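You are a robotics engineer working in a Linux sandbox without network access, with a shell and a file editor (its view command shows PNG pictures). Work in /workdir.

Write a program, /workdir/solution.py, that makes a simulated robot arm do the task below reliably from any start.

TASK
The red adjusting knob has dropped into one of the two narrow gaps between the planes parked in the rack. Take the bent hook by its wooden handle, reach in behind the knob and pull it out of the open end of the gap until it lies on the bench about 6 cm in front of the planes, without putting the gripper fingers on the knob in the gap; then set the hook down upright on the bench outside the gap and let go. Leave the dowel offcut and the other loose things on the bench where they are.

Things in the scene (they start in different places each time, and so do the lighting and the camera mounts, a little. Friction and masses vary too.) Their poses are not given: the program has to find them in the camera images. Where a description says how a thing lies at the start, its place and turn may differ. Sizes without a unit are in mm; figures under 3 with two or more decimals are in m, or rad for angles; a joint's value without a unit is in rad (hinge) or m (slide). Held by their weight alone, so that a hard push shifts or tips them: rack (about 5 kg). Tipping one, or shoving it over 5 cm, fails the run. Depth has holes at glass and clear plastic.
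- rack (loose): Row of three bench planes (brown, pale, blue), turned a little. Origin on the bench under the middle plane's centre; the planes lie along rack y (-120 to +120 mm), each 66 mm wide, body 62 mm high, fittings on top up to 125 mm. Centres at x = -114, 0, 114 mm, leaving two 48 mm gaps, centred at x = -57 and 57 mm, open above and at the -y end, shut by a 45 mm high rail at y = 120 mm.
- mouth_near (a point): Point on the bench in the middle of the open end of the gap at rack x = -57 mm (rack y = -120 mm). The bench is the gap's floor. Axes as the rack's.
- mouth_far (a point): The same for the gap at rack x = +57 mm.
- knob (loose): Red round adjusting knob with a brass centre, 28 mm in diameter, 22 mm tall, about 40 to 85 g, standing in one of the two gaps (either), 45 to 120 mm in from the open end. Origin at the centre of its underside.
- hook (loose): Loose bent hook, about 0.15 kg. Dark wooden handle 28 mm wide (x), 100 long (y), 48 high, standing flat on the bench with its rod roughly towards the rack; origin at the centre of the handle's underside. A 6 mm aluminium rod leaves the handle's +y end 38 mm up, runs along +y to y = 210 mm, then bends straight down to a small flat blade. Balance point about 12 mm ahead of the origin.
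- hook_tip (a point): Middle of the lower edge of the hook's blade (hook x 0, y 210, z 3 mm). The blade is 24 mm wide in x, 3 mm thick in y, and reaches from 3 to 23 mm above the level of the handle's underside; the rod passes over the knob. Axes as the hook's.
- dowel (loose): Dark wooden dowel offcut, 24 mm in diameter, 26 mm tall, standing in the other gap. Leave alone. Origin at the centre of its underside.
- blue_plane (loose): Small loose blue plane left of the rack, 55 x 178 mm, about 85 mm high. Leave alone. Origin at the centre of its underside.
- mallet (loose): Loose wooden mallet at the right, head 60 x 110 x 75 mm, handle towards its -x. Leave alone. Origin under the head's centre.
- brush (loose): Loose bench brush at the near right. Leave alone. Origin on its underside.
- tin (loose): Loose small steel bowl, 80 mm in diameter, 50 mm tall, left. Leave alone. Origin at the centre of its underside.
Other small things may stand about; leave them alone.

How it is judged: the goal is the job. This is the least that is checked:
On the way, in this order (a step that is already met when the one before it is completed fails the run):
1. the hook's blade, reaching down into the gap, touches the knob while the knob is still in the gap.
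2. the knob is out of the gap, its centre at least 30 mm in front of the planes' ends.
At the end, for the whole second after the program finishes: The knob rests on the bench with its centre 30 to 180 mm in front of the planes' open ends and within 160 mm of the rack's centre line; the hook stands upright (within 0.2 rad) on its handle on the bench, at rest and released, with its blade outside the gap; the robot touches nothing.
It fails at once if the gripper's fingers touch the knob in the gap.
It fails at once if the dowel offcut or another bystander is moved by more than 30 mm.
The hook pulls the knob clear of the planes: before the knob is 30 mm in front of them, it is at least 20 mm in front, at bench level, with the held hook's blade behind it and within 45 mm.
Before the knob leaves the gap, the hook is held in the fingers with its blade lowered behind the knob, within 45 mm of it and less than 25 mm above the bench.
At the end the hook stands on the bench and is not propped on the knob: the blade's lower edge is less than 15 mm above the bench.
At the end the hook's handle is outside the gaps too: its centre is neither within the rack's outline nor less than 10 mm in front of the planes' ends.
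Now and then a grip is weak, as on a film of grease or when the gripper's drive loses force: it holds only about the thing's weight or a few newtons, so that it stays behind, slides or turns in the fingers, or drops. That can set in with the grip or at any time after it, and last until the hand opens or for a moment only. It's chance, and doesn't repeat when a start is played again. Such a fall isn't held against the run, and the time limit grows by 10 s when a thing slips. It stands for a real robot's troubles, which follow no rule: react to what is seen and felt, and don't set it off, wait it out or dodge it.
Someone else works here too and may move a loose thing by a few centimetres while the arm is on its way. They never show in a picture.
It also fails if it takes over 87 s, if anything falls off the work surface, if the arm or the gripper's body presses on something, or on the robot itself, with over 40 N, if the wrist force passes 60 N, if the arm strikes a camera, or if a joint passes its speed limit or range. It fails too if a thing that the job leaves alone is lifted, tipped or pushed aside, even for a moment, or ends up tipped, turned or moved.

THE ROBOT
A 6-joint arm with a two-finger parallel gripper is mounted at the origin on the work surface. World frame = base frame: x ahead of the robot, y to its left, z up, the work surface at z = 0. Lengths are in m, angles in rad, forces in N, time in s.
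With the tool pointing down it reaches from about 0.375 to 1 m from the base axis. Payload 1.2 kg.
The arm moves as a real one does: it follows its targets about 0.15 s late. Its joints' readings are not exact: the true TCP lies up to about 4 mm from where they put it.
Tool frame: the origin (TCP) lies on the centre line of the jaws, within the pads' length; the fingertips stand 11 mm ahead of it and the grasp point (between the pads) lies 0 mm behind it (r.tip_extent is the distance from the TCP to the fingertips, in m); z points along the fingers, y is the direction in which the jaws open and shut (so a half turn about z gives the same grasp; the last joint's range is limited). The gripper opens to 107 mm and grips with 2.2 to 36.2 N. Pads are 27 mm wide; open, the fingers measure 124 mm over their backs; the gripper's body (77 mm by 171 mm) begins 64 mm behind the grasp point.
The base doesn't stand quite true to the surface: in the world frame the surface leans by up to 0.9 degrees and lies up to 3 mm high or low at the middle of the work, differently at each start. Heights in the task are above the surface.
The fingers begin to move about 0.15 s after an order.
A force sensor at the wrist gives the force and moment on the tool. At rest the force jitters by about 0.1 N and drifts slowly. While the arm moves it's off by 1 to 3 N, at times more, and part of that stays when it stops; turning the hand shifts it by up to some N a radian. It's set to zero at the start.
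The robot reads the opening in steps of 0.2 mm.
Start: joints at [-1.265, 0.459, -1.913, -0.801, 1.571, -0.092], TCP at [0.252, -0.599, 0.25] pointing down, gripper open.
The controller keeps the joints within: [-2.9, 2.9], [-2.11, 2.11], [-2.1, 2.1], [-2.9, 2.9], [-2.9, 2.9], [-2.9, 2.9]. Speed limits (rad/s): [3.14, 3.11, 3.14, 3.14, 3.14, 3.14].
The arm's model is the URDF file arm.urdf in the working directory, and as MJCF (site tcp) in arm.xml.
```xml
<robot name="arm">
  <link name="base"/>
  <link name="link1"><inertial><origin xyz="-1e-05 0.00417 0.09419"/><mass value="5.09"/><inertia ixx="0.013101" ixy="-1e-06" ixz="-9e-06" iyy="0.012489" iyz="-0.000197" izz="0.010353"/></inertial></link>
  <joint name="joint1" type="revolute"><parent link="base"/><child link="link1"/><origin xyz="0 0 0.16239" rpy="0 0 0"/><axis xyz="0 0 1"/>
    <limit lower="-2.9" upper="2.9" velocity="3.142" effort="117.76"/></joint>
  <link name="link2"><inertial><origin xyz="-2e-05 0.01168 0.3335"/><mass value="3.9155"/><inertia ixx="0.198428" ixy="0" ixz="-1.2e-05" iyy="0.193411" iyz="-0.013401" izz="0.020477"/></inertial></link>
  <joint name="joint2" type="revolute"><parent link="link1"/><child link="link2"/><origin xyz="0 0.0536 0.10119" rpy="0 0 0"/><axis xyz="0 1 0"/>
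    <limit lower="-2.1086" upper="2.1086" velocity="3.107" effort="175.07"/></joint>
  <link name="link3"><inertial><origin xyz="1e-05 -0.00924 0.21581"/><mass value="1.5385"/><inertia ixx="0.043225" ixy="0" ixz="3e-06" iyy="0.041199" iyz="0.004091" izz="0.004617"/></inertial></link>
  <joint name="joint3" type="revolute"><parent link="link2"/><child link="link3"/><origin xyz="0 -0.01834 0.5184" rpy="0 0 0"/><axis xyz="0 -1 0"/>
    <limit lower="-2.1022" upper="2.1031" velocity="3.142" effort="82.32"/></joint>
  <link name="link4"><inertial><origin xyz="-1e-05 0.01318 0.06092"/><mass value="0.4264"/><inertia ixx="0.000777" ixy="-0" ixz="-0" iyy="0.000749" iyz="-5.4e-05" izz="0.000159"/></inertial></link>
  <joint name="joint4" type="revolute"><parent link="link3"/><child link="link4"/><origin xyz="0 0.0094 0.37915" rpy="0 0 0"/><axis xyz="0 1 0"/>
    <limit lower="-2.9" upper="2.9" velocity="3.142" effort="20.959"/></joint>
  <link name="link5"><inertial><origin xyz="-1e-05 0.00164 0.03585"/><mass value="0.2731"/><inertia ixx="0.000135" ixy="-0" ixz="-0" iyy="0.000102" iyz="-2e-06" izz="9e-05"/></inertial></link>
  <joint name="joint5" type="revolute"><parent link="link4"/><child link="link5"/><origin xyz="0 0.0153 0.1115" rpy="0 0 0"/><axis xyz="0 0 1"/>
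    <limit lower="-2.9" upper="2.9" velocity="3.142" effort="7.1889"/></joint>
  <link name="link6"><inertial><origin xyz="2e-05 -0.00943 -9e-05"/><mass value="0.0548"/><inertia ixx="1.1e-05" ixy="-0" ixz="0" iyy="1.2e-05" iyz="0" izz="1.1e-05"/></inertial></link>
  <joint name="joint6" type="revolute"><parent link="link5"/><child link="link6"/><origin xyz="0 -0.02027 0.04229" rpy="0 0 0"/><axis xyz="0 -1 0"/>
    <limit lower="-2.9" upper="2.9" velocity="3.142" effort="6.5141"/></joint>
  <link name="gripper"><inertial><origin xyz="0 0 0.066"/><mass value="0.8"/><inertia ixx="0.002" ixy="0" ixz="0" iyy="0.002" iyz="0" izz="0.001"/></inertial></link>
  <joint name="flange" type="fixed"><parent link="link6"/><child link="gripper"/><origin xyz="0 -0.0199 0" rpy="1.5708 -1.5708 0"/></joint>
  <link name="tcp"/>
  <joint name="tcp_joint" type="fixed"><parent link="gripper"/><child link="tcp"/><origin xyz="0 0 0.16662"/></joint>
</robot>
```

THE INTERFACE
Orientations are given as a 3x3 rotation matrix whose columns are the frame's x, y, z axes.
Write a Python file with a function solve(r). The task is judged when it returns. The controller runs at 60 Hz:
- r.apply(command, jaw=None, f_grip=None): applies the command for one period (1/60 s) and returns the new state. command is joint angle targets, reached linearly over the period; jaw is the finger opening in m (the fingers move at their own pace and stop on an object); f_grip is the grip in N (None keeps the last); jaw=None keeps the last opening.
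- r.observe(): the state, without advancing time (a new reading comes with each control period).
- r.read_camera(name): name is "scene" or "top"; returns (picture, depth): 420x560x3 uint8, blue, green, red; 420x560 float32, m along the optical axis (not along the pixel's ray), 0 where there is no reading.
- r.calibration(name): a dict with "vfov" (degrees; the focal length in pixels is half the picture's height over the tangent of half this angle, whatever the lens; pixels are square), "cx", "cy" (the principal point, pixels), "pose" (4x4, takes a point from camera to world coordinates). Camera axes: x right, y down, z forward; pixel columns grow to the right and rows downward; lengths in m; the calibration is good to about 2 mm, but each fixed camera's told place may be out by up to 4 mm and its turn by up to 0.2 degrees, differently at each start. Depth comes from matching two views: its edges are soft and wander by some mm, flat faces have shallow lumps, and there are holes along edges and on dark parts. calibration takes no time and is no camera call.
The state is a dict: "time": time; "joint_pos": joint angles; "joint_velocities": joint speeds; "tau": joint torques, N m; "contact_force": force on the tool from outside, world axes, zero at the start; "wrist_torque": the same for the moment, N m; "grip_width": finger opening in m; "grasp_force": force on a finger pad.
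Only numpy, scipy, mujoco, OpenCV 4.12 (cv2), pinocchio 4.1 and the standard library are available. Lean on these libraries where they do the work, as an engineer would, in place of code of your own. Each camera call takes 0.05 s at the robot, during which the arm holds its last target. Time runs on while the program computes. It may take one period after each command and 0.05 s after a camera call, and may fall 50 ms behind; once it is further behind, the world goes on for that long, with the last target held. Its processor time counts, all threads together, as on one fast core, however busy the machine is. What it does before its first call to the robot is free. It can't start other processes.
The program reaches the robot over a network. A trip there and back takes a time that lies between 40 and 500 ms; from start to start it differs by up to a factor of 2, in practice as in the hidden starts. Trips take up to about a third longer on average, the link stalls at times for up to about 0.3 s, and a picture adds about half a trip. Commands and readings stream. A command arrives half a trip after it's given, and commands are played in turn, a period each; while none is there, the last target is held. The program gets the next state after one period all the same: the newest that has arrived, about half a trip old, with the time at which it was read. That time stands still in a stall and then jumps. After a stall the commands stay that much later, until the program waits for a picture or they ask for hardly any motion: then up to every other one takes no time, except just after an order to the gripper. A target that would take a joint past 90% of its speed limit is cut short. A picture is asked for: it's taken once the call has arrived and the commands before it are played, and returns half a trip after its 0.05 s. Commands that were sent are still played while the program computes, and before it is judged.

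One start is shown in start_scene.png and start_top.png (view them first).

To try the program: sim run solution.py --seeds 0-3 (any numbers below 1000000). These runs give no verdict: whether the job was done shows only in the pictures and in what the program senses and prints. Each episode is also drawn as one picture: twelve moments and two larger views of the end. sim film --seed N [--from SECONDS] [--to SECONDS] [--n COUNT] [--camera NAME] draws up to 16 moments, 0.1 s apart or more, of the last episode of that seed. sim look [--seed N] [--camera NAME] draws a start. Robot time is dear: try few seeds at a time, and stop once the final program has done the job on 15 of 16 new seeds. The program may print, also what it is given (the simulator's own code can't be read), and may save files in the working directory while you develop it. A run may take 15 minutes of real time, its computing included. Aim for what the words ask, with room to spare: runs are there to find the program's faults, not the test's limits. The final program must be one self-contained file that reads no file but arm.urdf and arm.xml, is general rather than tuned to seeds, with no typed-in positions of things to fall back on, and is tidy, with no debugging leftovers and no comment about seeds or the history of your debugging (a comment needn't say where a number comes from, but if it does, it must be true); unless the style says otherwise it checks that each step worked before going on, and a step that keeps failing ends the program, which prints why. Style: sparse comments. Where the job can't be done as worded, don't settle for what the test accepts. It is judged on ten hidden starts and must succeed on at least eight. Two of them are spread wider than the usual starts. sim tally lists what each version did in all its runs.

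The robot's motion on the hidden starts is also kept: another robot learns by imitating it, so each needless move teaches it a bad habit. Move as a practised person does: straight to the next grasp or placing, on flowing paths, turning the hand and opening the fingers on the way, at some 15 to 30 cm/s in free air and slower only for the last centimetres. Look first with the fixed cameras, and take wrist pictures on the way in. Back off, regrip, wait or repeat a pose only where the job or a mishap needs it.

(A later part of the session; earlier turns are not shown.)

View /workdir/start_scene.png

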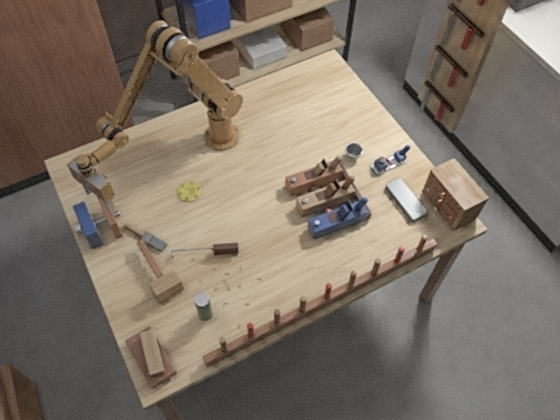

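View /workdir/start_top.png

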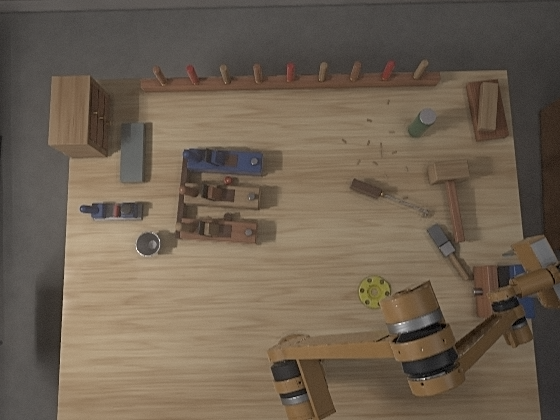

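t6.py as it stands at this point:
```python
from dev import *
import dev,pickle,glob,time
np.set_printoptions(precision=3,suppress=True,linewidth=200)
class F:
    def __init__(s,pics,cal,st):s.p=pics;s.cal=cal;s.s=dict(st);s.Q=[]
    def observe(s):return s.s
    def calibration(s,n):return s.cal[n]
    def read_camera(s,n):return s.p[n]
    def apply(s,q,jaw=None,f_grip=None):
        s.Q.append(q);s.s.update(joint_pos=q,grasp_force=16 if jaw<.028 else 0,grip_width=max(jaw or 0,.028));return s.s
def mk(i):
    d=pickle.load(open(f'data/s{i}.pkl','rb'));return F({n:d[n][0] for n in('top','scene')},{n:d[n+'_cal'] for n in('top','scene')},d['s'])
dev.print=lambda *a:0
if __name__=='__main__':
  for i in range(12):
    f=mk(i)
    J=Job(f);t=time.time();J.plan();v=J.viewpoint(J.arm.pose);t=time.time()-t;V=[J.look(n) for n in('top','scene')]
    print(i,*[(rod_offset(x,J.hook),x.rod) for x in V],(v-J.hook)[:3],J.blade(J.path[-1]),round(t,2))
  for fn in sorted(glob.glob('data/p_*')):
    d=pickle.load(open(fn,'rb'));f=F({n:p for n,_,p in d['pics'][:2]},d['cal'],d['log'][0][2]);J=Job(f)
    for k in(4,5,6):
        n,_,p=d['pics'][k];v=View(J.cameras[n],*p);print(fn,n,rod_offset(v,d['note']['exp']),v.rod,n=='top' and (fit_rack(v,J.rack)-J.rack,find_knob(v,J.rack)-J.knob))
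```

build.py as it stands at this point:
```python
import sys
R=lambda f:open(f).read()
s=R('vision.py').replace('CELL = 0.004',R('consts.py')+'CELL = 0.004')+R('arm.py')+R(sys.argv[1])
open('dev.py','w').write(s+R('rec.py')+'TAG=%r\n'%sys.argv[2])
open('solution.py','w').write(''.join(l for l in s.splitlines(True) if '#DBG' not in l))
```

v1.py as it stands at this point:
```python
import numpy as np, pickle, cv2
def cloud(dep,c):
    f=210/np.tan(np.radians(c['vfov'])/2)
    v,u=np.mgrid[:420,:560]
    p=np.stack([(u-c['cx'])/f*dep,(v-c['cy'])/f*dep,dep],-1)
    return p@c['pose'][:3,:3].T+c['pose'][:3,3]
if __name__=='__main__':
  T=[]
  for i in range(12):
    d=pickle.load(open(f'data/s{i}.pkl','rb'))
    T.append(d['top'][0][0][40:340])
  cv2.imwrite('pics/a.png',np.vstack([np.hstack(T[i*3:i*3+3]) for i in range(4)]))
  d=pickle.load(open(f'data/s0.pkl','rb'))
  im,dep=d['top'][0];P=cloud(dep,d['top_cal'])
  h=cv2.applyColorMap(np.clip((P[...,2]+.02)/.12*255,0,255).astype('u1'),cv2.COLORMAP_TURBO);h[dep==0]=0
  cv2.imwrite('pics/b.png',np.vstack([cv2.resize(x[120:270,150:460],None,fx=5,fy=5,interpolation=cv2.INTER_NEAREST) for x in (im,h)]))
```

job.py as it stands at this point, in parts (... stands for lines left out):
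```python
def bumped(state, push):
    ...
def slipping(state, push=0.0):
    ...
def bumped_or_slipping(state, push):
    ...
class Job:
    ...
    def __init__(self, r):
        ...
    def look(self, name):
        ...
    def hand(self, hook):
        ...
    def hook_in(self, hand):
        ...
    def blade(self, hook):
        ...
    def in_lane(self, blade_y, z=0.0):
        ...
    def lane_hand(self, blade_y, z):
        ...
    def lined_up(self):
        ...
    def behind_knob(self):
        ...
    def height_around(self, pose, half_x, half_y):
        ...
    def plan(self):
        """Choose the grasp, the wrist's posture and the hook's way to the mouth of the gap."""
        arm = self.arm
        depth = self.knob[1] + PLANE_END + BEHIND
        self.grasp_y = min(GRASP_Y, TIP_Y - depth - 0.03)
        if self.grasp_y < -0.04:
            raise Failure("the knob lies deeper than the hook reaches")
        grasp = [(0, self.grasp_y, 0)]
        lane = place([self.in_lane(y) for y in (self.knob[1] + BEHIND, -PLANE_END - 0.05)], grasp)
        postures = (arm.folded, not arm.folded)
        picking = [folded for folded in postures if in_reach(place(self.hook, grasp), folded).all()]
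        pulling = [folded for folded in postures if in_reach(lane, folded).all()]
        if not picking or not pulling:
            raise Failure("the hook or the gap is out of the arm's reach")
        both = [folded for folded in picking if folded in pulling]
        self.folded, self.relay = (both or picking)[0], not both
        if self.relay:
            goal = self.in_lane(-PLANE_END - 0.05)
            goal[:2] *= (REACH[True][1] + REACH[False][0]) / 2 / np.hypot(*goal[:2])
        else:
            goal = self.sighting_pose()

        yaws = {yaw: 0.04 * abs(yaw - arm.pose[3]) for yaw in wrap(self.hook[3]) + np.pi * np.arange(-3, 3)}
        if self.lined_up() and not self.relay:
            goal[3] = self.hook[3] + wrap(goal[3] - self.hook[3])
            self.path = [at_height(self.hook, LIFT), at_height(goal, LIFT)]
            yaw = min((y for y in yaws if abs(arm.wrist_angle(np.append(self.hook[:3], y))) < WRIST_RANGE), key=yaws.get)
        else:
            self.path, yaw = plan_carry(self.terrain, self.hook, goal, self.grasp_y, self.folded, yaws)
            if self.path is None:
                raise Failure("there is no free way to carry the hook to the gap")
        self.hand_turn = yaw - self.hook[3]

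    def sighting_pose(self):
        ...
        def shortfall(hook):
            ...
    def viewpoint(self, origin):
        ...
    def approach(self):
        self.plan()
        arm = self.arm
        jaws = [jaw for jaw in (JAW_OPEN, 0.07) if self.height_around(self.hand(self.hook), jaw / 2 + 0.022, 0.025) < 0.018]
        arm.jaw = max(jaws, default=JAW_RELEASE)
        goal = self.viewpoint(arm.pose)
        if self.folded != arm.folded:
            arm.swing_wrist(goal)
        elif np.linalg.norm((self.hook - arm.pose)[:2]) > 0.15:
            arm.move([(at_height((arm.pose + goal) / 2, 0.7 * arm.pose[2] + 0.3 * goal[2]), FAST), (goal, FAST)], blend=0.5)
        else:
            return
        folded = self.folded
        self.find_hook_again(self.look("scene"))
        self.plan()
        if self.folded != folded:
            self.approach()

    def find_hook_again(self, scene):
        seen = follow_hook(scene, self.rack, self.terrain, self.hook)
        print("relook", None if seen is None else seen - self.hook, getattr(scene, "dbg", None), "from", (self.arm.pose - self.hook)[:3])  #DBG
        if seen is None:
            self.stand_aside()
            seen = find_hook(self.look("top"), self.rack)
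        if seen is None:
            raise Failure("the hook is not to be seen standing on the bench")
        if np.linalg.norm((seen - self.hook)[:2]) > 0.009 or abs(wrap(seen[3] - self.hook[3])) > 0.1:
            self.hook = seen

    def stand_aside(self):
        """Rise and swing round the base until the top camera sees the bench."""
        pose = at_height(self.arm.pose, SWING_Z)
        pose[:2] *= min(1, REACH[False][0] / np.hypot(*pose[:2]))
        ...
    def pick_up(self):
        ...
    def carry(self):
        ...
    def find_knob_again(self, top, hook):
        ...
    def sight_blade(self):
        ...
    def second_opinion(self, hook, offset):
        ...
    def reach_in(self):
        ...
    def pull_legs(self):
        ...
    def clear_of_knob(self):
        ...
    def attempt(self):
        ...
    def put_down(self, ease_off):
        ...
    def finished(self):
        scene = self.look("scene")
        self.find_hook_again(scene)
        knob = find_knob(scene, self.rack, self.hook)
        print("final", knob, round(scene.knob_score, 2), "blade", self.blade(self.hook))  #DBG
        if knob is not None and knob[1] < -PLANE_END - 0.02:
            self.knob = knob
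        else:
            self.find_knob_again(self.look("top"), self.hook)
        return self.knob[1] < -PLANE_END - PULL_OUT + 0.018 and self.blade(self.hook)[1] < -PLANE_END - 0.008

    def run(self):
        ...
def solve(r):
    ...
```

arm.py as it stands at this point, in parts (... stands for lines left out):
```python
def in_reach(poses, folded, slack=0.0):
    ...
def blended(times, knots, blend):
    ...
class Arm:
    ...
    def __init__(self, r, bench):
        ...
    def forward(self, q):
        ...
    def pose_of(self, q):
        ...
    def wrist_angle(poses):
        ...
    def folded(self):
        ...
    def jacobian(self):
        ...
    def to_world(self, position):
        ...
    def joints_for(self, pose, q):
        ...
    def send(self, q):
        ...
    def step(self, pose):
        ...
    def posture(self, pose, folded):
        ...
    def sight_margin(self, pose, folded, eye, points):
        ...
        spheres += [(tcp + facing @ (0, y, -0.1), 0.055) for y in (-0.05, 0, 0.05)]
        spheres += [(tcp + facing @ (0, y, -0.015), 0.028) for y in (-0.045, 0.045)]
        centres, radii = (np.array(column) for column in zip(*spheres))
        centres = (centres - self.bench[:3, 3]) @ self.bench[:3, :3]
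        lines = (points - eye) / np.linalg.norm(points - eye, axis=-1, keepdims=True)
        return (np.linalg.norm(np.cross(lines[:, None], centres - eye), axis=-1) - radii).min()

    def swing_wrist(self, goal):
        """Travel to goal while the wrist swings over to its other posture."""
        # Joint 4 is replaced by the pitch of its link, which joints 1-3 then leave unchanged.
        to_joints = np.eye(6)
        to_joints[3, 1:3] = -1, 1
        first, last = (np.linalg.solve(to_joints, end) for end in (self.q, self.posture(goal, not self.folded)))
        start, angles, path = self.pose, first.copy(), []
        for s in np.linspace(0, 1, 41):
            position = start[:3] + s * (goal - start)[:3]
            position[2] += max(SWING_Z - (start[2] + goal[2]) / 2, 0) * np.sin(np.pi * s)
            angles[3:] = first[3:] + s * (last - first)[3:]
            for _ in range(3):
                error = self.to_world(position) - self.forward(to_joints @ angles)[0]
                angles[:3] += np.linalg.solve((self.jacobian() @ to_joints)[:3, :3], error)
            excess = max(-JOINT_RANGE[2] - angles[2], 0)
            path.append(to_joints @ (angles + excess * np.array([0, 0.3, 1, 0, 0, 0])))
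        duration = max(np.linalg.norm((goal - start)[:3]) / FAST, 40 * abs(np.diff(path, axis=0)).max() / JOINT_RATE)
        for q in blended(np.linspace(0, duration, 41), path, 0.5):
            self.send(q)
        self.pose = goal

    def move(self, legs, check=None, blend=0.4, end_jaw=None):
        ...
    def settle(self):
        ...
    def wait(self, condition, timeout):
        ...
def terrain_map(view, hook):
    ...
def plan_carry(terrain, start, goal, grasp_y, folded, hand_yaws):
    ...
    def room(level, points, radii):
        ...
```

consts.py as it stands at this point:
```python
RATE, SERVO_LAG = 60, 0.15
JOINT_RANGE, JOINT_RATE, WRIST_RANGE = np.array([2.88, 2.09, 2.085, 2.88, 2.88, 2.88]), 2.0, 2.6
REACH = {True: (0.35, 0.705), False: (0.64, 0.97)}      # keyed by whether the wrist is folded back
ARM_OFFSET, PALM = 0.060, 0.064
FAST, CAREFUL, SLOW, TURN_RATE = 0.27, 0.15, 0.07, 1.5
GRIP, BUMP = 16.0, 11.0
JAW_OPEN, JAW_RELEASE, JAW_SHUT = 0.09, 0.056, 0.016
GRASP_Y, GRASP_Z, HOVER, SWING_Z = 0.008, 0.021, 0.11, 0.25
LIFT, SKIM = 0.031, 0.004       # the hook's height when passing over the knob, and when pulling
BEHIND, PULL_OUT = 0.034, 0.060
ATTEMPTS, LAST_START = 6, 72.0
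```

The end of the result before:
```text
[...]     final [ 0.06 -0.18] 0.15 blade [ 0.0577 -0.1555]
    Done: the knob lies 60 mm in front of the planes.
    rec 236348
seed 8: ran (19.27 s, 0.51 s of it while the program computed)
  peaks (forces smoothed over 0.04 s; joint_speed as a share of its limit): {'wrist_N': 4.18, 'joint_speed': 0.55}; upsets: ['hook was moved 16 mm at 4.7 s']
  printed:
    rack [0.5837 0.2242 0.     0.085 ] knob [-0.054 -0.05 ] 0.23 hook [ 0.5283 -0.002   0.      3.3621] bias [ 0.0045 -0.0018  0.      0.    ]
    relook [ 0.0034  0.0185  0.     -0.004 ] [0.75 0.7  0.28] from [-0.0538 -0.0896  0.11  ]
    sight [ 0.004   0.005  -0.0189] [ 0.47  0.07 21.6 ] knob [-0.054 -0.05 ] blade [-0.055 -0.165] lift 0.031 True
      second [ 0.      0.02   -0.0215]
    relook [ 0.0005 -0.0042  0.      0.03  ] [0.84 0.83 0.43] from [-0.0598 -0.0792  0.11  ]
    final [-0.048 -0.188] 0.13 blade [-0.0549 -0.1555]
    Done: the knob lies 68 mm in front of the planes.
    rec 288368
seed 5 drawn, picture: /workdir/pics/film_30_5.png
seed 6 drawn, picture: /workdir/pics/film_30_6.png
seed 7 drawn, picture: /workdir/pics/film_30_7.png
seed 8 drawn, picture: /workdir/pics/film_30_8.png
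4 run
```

```bash
cd /workdir; cat > plot.py <<'E'
from t6 import *
import sys
O=[]
for fn in sys.argv[1:]:
    d=pickle.load(open(fn,'rb'));a=Arm(F(0,0,d['log'][0][2]),bench_frame(d['cal']['top'],d['pics'][0][2][1]))
    S=list({s['time']:s for _,_,s in d['log']}.values());t=np.array([s['time'] for s in S]);P=np.array([a.pose_of(s['joint_pos']) for s in S]);f=np.array([s['contact_force'] for s in S])
    v=np.linalg.norm(np.gradient(P[:,:3],t,axis=0),axis=1);o=np.full((200,1500,3),255,'u1');k=1480/t[-1]
    for y,c in((v*300,(0,0,0)),(P[:,2]*700,(200,0,200)),(f[:,0]*5+130,(0,0,255)),(f[:,1]*5+130,(0,160,0)),(f[:,2]*5+130,(255,0,0)),(np.array([s['grasp_force'] for s in S])*2,(0,170,255))):
        cv2.polylines(o,[np.c_[t*k,195-y].astype('i4')],False,c)
    cv2.putText(o,fn+' %.1fs'%t[-1],(2,12),0,.45,(0,0,0));O.append(o)
cv2.imwrite('pics/a.png',np.vstack(O))
E
python3 plot.py data/b_*
cat > synth.py <<'E'
from t6 import *
import collections,traceback
rng=np.random.default_rng(1);base=Job(mk(4));C=collections.Counter()
dev.rod_offset=lambda v,h:np.array([rng.normal(0,.004),rng.normal(0,.007),0]).clip(-.02,.02)
class V:rod=0
for n in range(250):
    f=mk(4);J=Job.__new__(Job);J.__dict__.update(base.__dict__);J.r=f;J.arm=Arm(f,base.arm.bench);J.bias=np.r_[rng.normal(0,.003,2),0,0]
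    J.rack=np.array([rng.uniform(.39,.67),rng.uniform(.12,.35),0,rng.uniform(-.25,.25)]);J.knob=np.array([rng.choice([-1,1])*.057+rng.uniform(-.008,.008),rng.uniform(-.085,.02)])
    J.hook=shift([rng.uniform(.37,.66),rng.uniform(-.33,-.02),0,rng.uniform(0,6.28)],y=-.08)
    J.terrain=base.terrain*(GRID[...,1]<0)+.065*footprint(J.rack,.147,-.12,.12)+.06*footprint(J.rack,.14,0,.12)
    if J.terrain[footprint(J.hook,.03,-.07,.23)].max()>.015:continue
    J.look=lambda n:V;J.find_hook_again=lambda s:0;J.find_knob_again=lambda *a:0;J.finished=lambda:not J.relay;h0=J.hook;tag=[]
    pl=J.carry
    def c():tag.append((J.folded,J.relay,float(J.path[0][2])));pl()
    J.carry=c
    try:J.run();e='ok'
    except Exception as x:e=repr(x)+str([t.name for t in traceback.extract_tb(x.__traceback__)][2:]);print(n,e,J.rack,J.knob,h0,tag)
    if f.Q:
        Q=np.array(f.Q);sp=abs(np.diff(Q,axis=0)).max(0)*60
        if sp.max()>2.4:print(n,'fast',sp,tag,h0)
    C[(e[:30],tuple(tag))]+=1
for k in C.items():print(k)
E
python3 synth.py
```

View /workdir/pics/a.png

```text
4 Failure("the hook or the gap is out of the arm's reach")['attempt', 'approach', 'plan'] [ 0.444  0.305  0.    -0.154] [-0.051  0.005] [ 0.703 -0.172  0.     1.721] []
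6 Failure("the next pose is out of the arm's reach")['attempt', 'approach', 'move', 'step', 'joints_for'] [ 0.508  0.256  0.    -0.238] [-0.05   0.002] [ 0.707 -0.128  0.     1.542] []
21 Failure("the hook or the gap is out of the arm's reach")['attempt', 'approach', 'plan'] [ 0.413  0.17   0.    -0.043] [-0.058  0.008] [ 0.391 -0.36   0.     5.189] []
60 Failure("the hook or the gap is out of the arm's reach")['attempt', 'approach', 'plan'] [ 0.421  0.222  0.    -0.195] [ 0.059 -0.024] [ 0.311 -0.138  0.     4.724] []
67 Failure("the hook or the gap is out of the arm's reach")['attempt', 'approach', 'plan'] [ 0.45   0.28   0.    -0.185] [-0.054 -0.016] [ 0.293 -0.159  0.     4.561] []
94 Failure("the hook or the gap is out of the arm's reach")['attempt', 'approach', 'plan'] [0.526 0.275 0.    0.146] [ 0.055 -0.02 ] [0.314 0.015 0.    4.024] []
102 Failure("the hook or the gap is out of the arm's reach")['attempt', 'approach', 'plan'] [ 0.398  0.319  0.    -0.085] [-0.052 -0.013] [ 0.562 -0.154  0.     4.411] []
104 Failure("the hook or the gap is out of the arm's reach")['attempt', 'approach', 'plan'] [ 0.397  0.152  0.    -0.102] [-0.058 -0.054] [ 0.527 -0.139  0.     2.21 ] []
119 Failure("the hook or the gap is out of the arm's reach")['attempt', 'approach', 'plan'] [0.395 0.143 0.    0.012] [-0.056  0.003] [ 0.575 -0.241  0.     5.173] []
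132 Failure("the hook or the gap is out of the arm's reach")['attempt', 'approach', 'plan'] [ 0.439  0.227  0.    -0.223] [-0.064 -0.037] [ 0.59  -0.343  0.     5.571] []
150 Failure("the hook or the gap is out of the arm's reach")['attempt', 'approach', 'plan'] [ 0.662  0.274  0.    -0.057] [ 0.052 -0.074] [ 0.314 -0.079  0.     4.132] []
160 Failure("the hook or the gap is out of the arm's reach")['attempt', 'approach', 'plan'] [ 0.402  0.246  0.    -0.236] [-0.064 -0.025] [ 0.378 -0.381  0.     6.096] []
176 Failure("the hook or the gap is out of the arm's reach")['attempt', 'approach', 'plan'] [ 0.42   0.203  0.    -0.159] [-0.063 -0.072] [ 0.663 -0.335  0.     0.7  ] []
181 Failure("the hook or the gap is out of the arm's reach")['attempt', 'approach', 'plan'] [ 0.394  0.269  0.    -0.118] [-0.054  0.019] [ 0.443 -0.082  0.     3.494] []
238 Failure("the hook or the gap is out of the arm's reach")['attempt', 'approach', 'plan'] [0.621 0.277 0.    0.105] [-0.056 -0.022] [ 0.34  -0.018  0.     4.243] []
(('ok', ((True, False, 0.031),)), 169)
(('Failure("the hook or the gap i', ()), 14)
(('Failure("the next pose is out ', ()), 1)
(('ok', ((True, True, 0.031), (False, False, 0.031))), 19)
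(('ok', ((False, True, 0.031), (True, False, 0.031))), 5)
(('ok', ((False, False, 0.031),)), 6)
```

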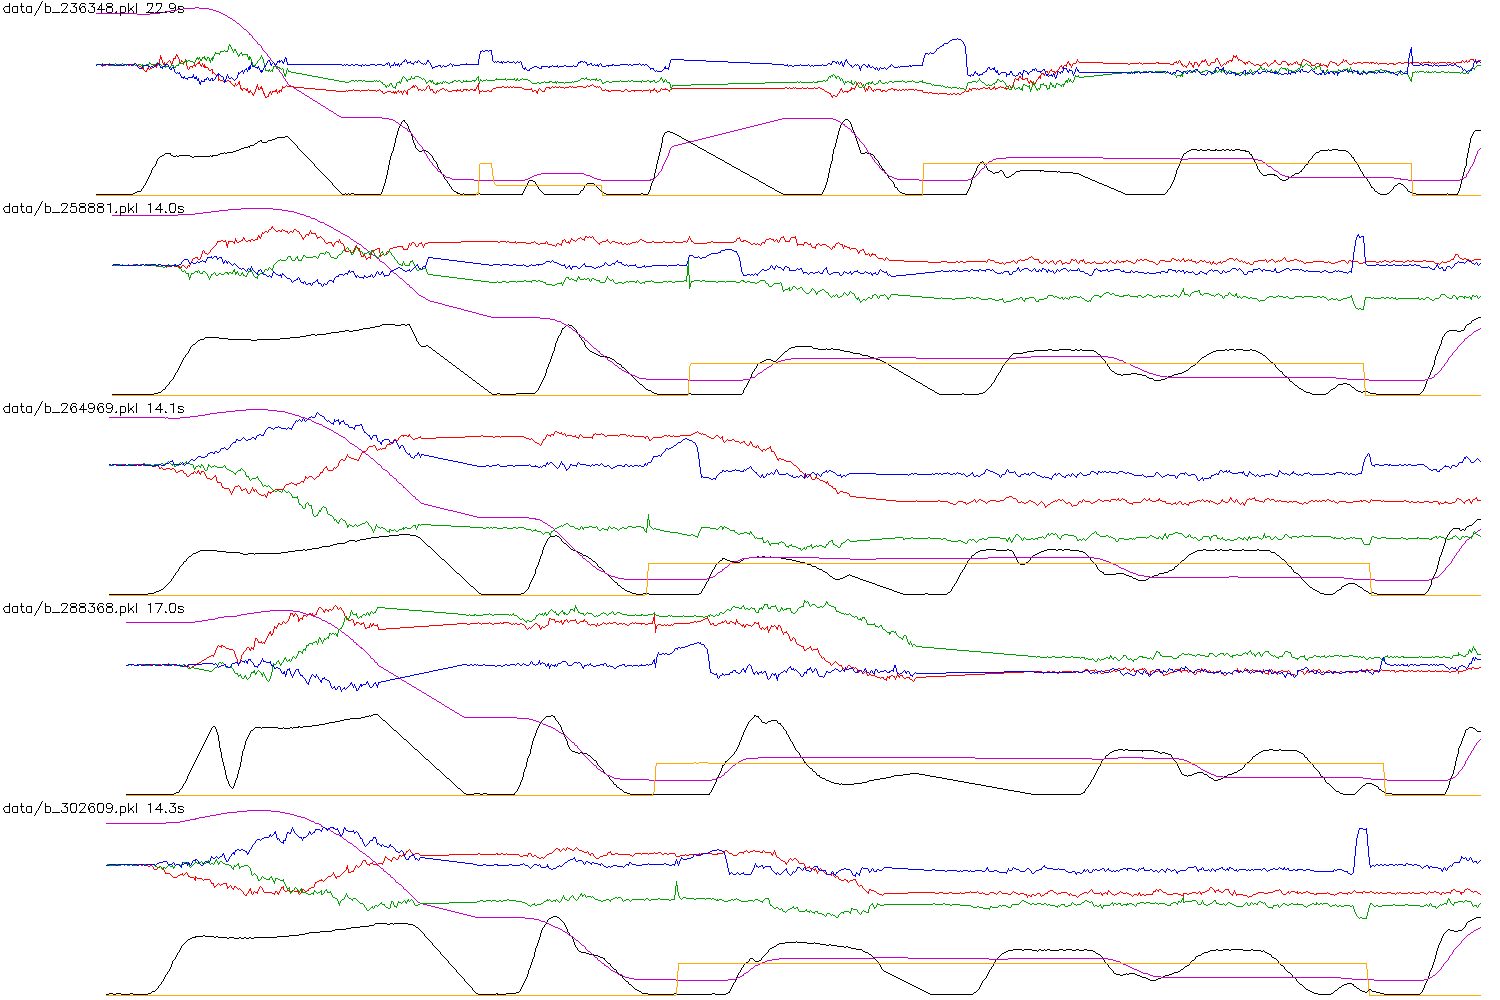

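```bash
cd /workdir; python3 - <<'E'
s=open('job.py').read()
s=s.replace('''            arm.move([(at_height((arm.pose + goal) / 2, 0.7 * arm.pose[2] + 0.3 * goal[2]), FAST), (goal, FAST)], blend=0.5)
''','''            arm.travel(goal)
''')
s=s.replace('''        depth = self.knob[1] + PLANE_END + BEHIND
        self.grasp_y = min(GRASP_Y, TIP_Y - depth - 0.03)
''','''        deepest = max(self.knob[1] + BEHIND, self.blade(self.hook)[1] if self.lined_up() else -PLANE_END)
        self.grasp_y = min(GRASP_Y, TIP_Y - PLANE_END - deepest - 0.032)
''')
s=s.replace('''            self.hook = seen

''','''            self.hook = seen
            x, y = self.blade(seen)
            if self.lined_up() and y > -PLANE_END:      # the gap's walls fix the heading better than the picture
                self.hook = shift(seen, yaw=(x - self.blade(self.in_lane(y))[0]) / TIP_Y)

''')
s=s.replace('''        else:
            self.find_knob_again(self.look("top"), self.hook)''','''        elif self.blade(self.hook)[1] > -PLANE_END - 0.08:
            self.find_knob_again(self.look("top"), self.hook)''')
open('job.py','w').write(s)
s=open('arm.py').read()
s=s.replace('''    def swing_wrist''','''    def travel(self, goal):
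        """Cross free air, coming down late and keeping outside the wrist posture's inner reach."""
        s = np.linspace(0.1, 1, 10)[:, None]
        poses = self.pose + s ** [1, 1, 2, 1] * (goal - self.pose)
        poses[:, :2] *= np.maximum(1, REACH[self.folded][0] / np.linalg.norm(poses[:, :2], axis=1, keepdims=True))
        self.move([(pose, FAST) for pose in poses], blend=0.5)

    def swing_wrist''')
open('arm.py','w').write(s)
E
sed -i 's/(0.35, 0.705)/(0.33, 0.705)/' consts.py; python3 build.py job.py c; python3 synth.py | tail -14
for s in $(seq 100 123); do sim look --seed $s --camera top; done | tail -2; ls pics | tail -3
```

```text
26 Failure("the hook or the gap is out of the arm's reach")['attempt', 'approach', 'plan'] [ 0.391  0.204  0.    -0.221] [-0.064 -0.078] [ 0.356 -0.175  0.     3.62 ] []
134 Failure("the hook or the gap is out of the arm's reach")['attempt', 'approach', 'plan'] [ 0.451  0.331  0.    -0.228] [-0.049 -0.02 ] [ 0.46  -0.004  0.     2.772] []
170 Failure("the hook or the gap is out of the arm's reach")['attempt', 'approach', 'plan'] [ 0.391  0.15   0.    -0.11 ] [-0.061 -0.041] [ 0.629 -0.124  0.     0.13 ] []
198 Failure("the hook or the gap is out of the arm's reach")['attempt', 'approach', 'plan'] [ 0.404  0.187  0.    -0.128] [-0.055 -0.072] [ 0.478 -0.326  0.     6.246] []
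(('ok', ((True, False, 0.031),)), 187)
(('ok', ((False, True, 0.031), (True, False, 0.031))), 14)
(('Failure("the hook or the gap i', ()), 4)
(('ok', ((True, True, 0.031), (False, False, 0.031))), 9)
(('ok', ((False, False, 0.031),)), 5)
picture: /workdir/pics/look_23.png
picture: /workdir/pics/look_24.png
look_7.png
look_8.png
look_9.png
```

```bash
cd /workdir; python3 - <<'E'
import cv2,numpy as np
O=[]
for i in range(24):
    im=cv2.resize(cv2.imread(f'pics/look_{i+1}.png'),(560,420))[80:330,90:490].copy();cv2.putText(im,str(100+i),(2,245),0,.6,(0,0,0));O.append(im)
cv2.imwrite('pics/a.png',np.vstack([np.hstack(O[i*4:i*4+4]) for i in range(6)]))
E
```

View /workdir/pics/a.png

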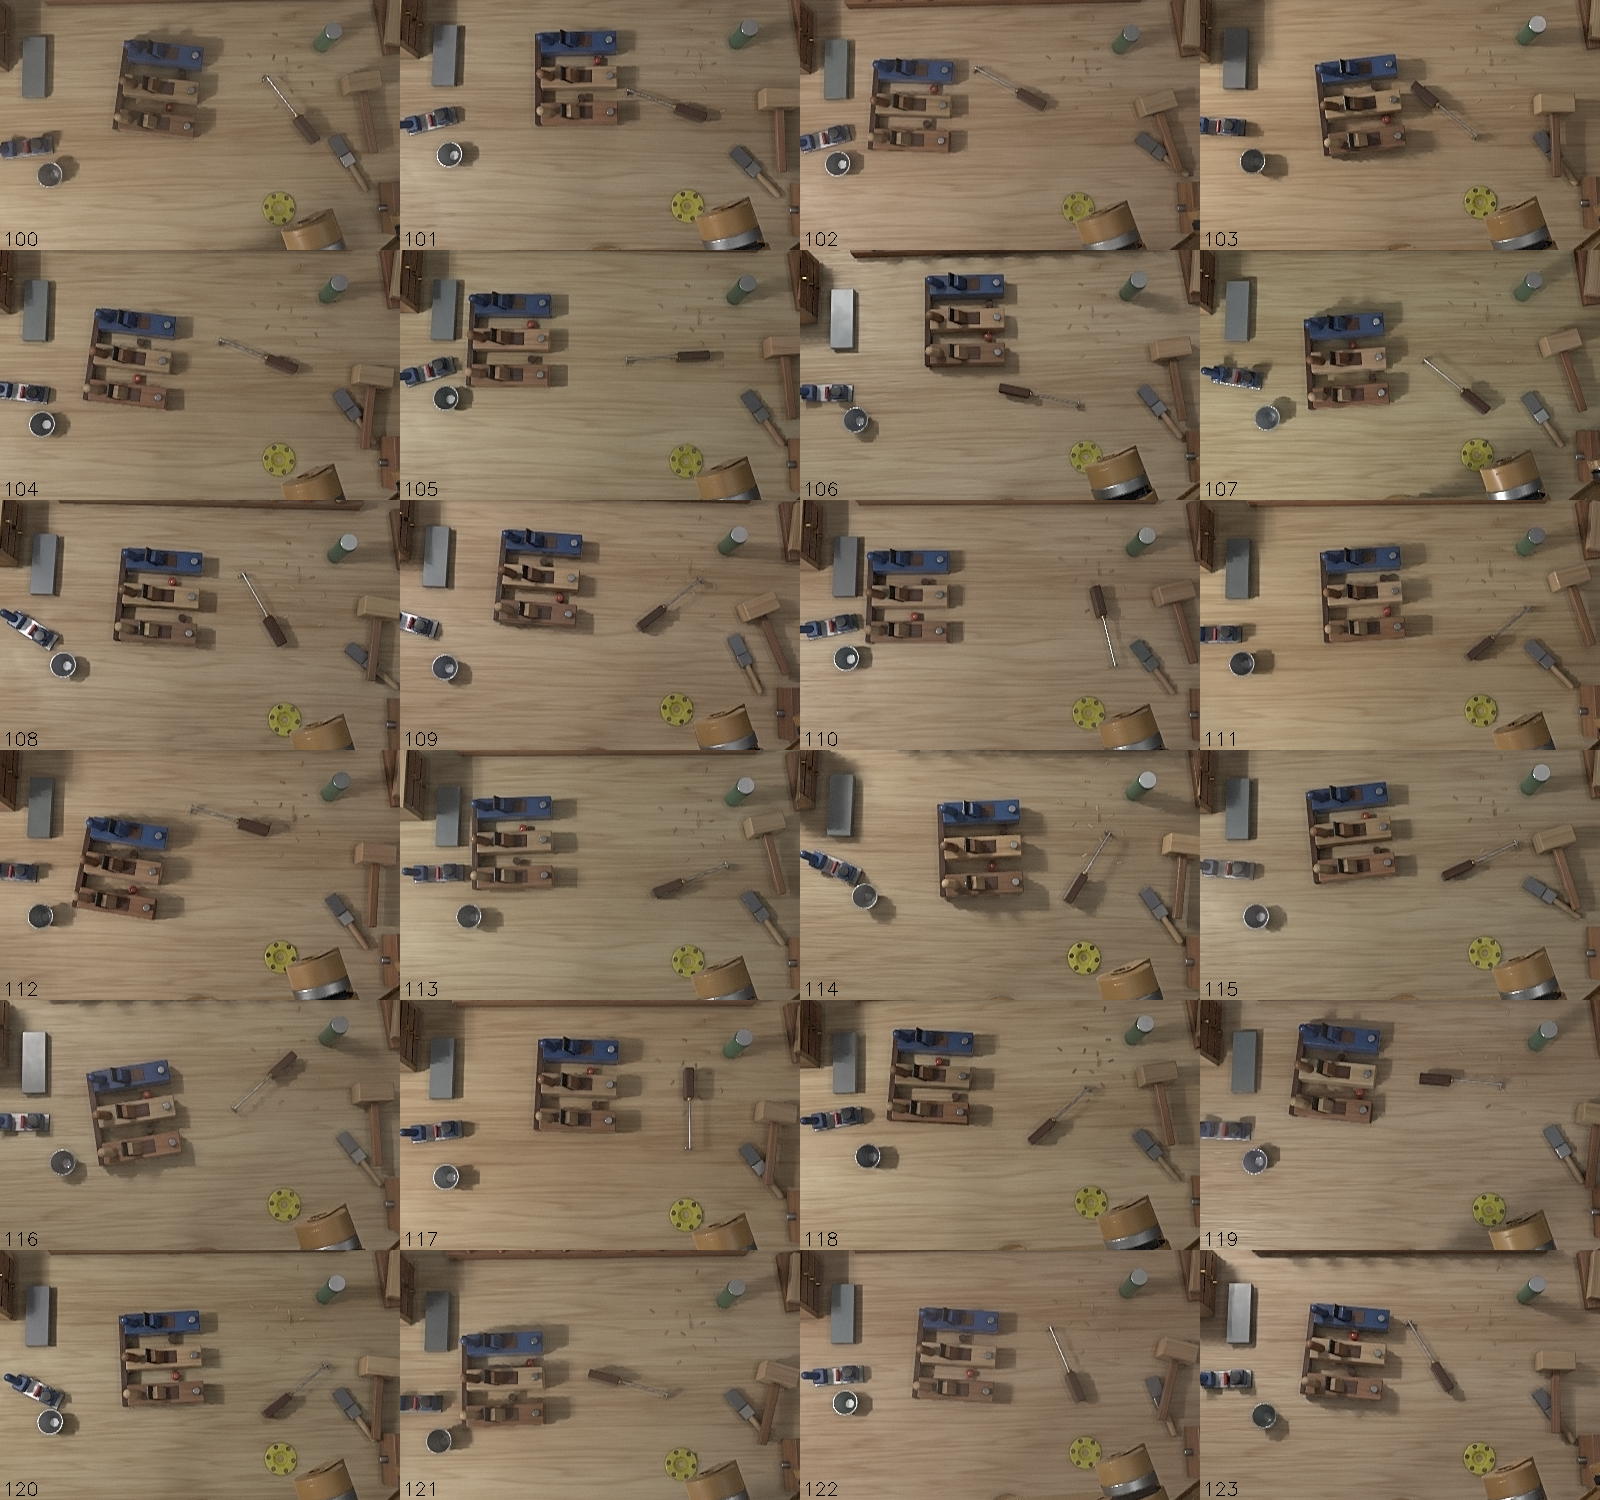

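```bash
cd /workdir; for s in 100 101 103 106 113 116 121; do sim run dev.py --seeds $s | grep -v '^1 run\|printed'; done; python3 plot.py data/c_*
```

View /workdir/pics/a.png

```text
seed 100: ran (16.07 s, 0.45 s of it while the program computed)
  peaks (forces smoothed over 0.04 s; joint_speed as a share of its limit): {'wrist_N': 3.81, 'joint_speed': 0.5}
    rack [ 0.5893  0.1099  0.     -0.136 ] knob [-0.05  -0.034] 0.12 hook [ 0.4506 -0.3526  0.      5.3285] bias [0.0023 0.0025 0.     0.    ]
    relook [0.0006 0.     0.     0.022 ] [0.88 0.93 0.37] from [-0.0512 -0.0529  0.11  ]
    sight [-0.001   0.003  -0.0046] [ 0.49  0.07 23.94] knob [-0.05  -0.034] blade [-0.0521 -0.1651] lift 0.031 True
    relook [-0.0006 -0.0037  0.      0.026 ] [0.82 0.9  0.37] from [-0.076  -0.0527  0.11  ]
    final [-0.042 -0.184] 0.17 blade [-0.0521 -0.1555]
    Done: the knob lies 64 mm in front of the planes.
    rec 287836
seed 100 drawn, picture: /workdir/pics/film_31_100.png
seed 101: ran (28.52 s, 0.61 s of it while the program computed)
  peaks (forces smoothed over 0.04 s; joint_speed as a share of its limit): {'wrist_N': 5.99, 'joint_speed': 0.55}
    rack [0.6038 0.095  0.     0.021 ] knob [ 0.062 -0.06 ] 0.21 hook [ 0.4975 -0.2605  0.      5.9361] bias [ 0.0008 -0.0008  0.      0.    ]
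    relook [0.0016 0.0003 0.     0.028 ] [0.85 0.85 0.37] from [-0.0764 -0.0732  0.11  ]
    relook [0.0014 0.002  0.     0.046 ] [0.77 0.88 0.3 ] from [-0.0793 -0.0328  0.11  ]
    final [-0.044  0.072] 0.13 blade [ 0.0083 -0.1467]
    relook [0.0016 0.0023 0.     0.084 ] [0.83 0.87 0.14] from [0.0207 0.1072 0.11  ]
    sight [0.001  0.004  0.0046] [ 0.52  0.12 30.  ] knob [ 0.062 -0.06 ] blade [ 0.0605 -0.165 ] lift 0.031 False
    relook [ 0.0016 -0.0025  0.      0.036 ] [0.89 0.89 0.23] from [-0.0802 -0.0368  0.11  ]
    final [ 0.066 -0.182] 0.17 blade [ 0.0605 -0.1555]
    Done: the knob lies 62 mm in front of the planes.
    rec 243215
seed 101 drawn, picture: /workdir/pics/film_32_101.png
seed 103: ran (16.37 s, 0.42 s of it while the program computed)
  peaks (forces smoothed over 0.04 s; joint_speed as a share of its limit): {'wrist_N': 16.95, 'joint_speed': 0.48}; upsets: ['hook was moved 18 mm at 3.8 s']
    rack [0.5167 0.1251 0.     0.112 ] knob [-0.05 -0.07] 0.19 hook [ 0.5491 -0.0723  0.      2.4495] bias [ 0.002  -0.0072  0.      0.    ]
    relook [-0.0046 -0.0179  0.      0.038 ] [0.76 0.82 0.06] from [-0.0631 -0.0934  0.11  ]
    sight [-0.001  -0.001   0.0016] [ 0.75 -0.01 20.83] knob [-0.05 -0.07] blade [-0.0521 -0.165 ] lift 0.031 True
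    relook [0.0015 0.0025 0.     0.028 ] [0.9  0.86 0.53] from [-0.058  -0.0781  0.11  ]
    final [-0.052 -0.178] 0.17 blade [-0.0521 -0.1555]
    Done: the knob lies 58 mm in front of the planes.
    rec 259457
seed 103 drawn, picture: /workdir/pics/film_33_103.png
seed 106: ran (17.92 s, 0.47 s of it while the program computed)
  peaks (forces smoothed over 0.04 s; joint_speed as a share of its limit): {'wrist_N': 4.96, 'joint_speed': 0.54}
    rack [ 0.655   0.1134  0.     -0.009 ] knob [-0.05  -0.068] 0.14 hook [ 0.4219 -0.0335  0.      2.9151] bias [-0.0004  0.0005  0.      0.    ]
    relook [-0.0002  0.0005  0.     -0.04  ] [0.84 0.88 0.24] from [-0.0622 -0.0873  0.11  ]
    sight [ 0.001   0.005  -0.0043] [ 0.45  0.13 18.31] knob [-0.05  -0.068] blade [-0.0521 -0.2649] lift 0.031 True
    relook [-0.003  -0.0076  0.      0.022 ] [0.89 0.92 0.41] from [-0.0814 -0.0365  0.11  ]
    final [-0.05 -0.19] 0.17 blade [-0.0521 -0.1555]
    Done: the knob lies 70 mm in front of the planes.
    rec 242232
seed 106 drawn, picture: /workdir/pics/film_34_106.png
seed 113: ran (18.99 s, 0.47 s of it while the program computed)
  peaks (forces smoothed over 0.04 s; joint_speed as a share of its limit): {'wrist_N': 4.62, 'joint_speed': 0.49}
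    rack [0.5904 0.306  0.     0.029 ] knob [ 0.054 -0.026] 0.18 hook [ 0.4407 -0.1857  0.      3.5127] bias [-0.0023 -0.0007  0.      0.    ]
    relook [ 0.0059 -0.0028  0.     -0.026 ] [0.79 0.76 0.44] from [-0.0394 -0.0882  0.11  ]
    sight [ 0.006   0.001  -0.0124] [ 0.52  0.19 10.88] knob [ 0.054 -0.026] blade [ 0.0547 -0.1649] lift 0.031 True
      second [ 0.      0.002  -0.0204]
    relook [-0.0027  0.0031  0.      0.018 ] [0.94 0.84 0.32] from [-0.0885 -0.0739  0.11  ]
    final [ 0.062 -0.18 ] 0.16 blade [ 0.0549 -0.1555]
    Done: the knob lies 60 mm in front of the planes.
    rec 263659
seed 113 drawn, picture: /workdir/pics/film_35_113.png
seed 116: ran (16.26 s, 0.49 s of it while the program computed)
  peaks (forces smoothed over 0.04 s; joint_speed as a share of its limit): {'wrist_N': 2.89, 'joint_speed': 0.5}
    rack [0.5029 0.2062 0.     0.129 ] knob [ 0.056 -0.04 ] 0.18 hook [ 0.643  -0.2613  0.      0.7041] bias [ 0.0012 -0.0014  0.      0.    ]
    relook [0.0009 0.0018 0.     0.006 ] [0.81 0.83 0.51] from [-0.084  -0.0553  0.11  ]
    sight [-0.004 -0.002 -0.018] [ 0.56  0.07 15.68] knob [ 0.056 -0.04 ] blade [ 0.0564 -0.2649] lift 0.031 True
      second [-0.004   0.014  -0.0177]
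    relook [ 0.0015 -0.0016  0.      0.016 ] [0.85 0.88 0.59] from [-0.0761 -0.031   0.11  ]
    final [ 0.056 -0.178] 0.13 blade [ 0.0563 -0.1555]
    Done: the knob lies 58 mm in front of the planes.
    rec 280512
seed 116 drawn, picture: /workdir/pics/film_36_116.png
seed 121: ran (18.02 s, 0.51 s of it while the program computed)
  peaks (forces smoothed over 0.04 s; joint_speed as a share of its limit): {'wrist_N': 4.13, 'joint_speed': 0.48}; upsets: ['hook was moved 15 mm at 4.3 s']
    rack [0.4763 0.295  0.     0.023 ] knob [ 0.054 -0.076] 0.19 hook [ 0.4775 -0.0173  0.      2.8671] bias [0.0015 0.0046 0.     0.    ]
    relook [0.0131 0.0059 0.     0.022 ] [0.89 0.8  0.18] from [-0.0806 -0.0831  0.11  ]
    sight [-0.002  -0.012   0.0034] [ 0.54  0.18 15.81] knob [ 0.054 -0.076] blade [ 0.0549 -0.2653] lift 0.031 True
    relook [-0.0002  0.0024  0.      0.012 ] [0.87 0.87 0.4 ] from [-0.0769 -0.0353  0.11  ]
    final [ 0.054 -0.178] 0.2 blade [ 0.0549 -0.1555]
    Done: the knob lies 58 mm in front of the planes.
    rec 264787
seed 121 drawn, picture: /workdir/pics/film_37_121.png
```

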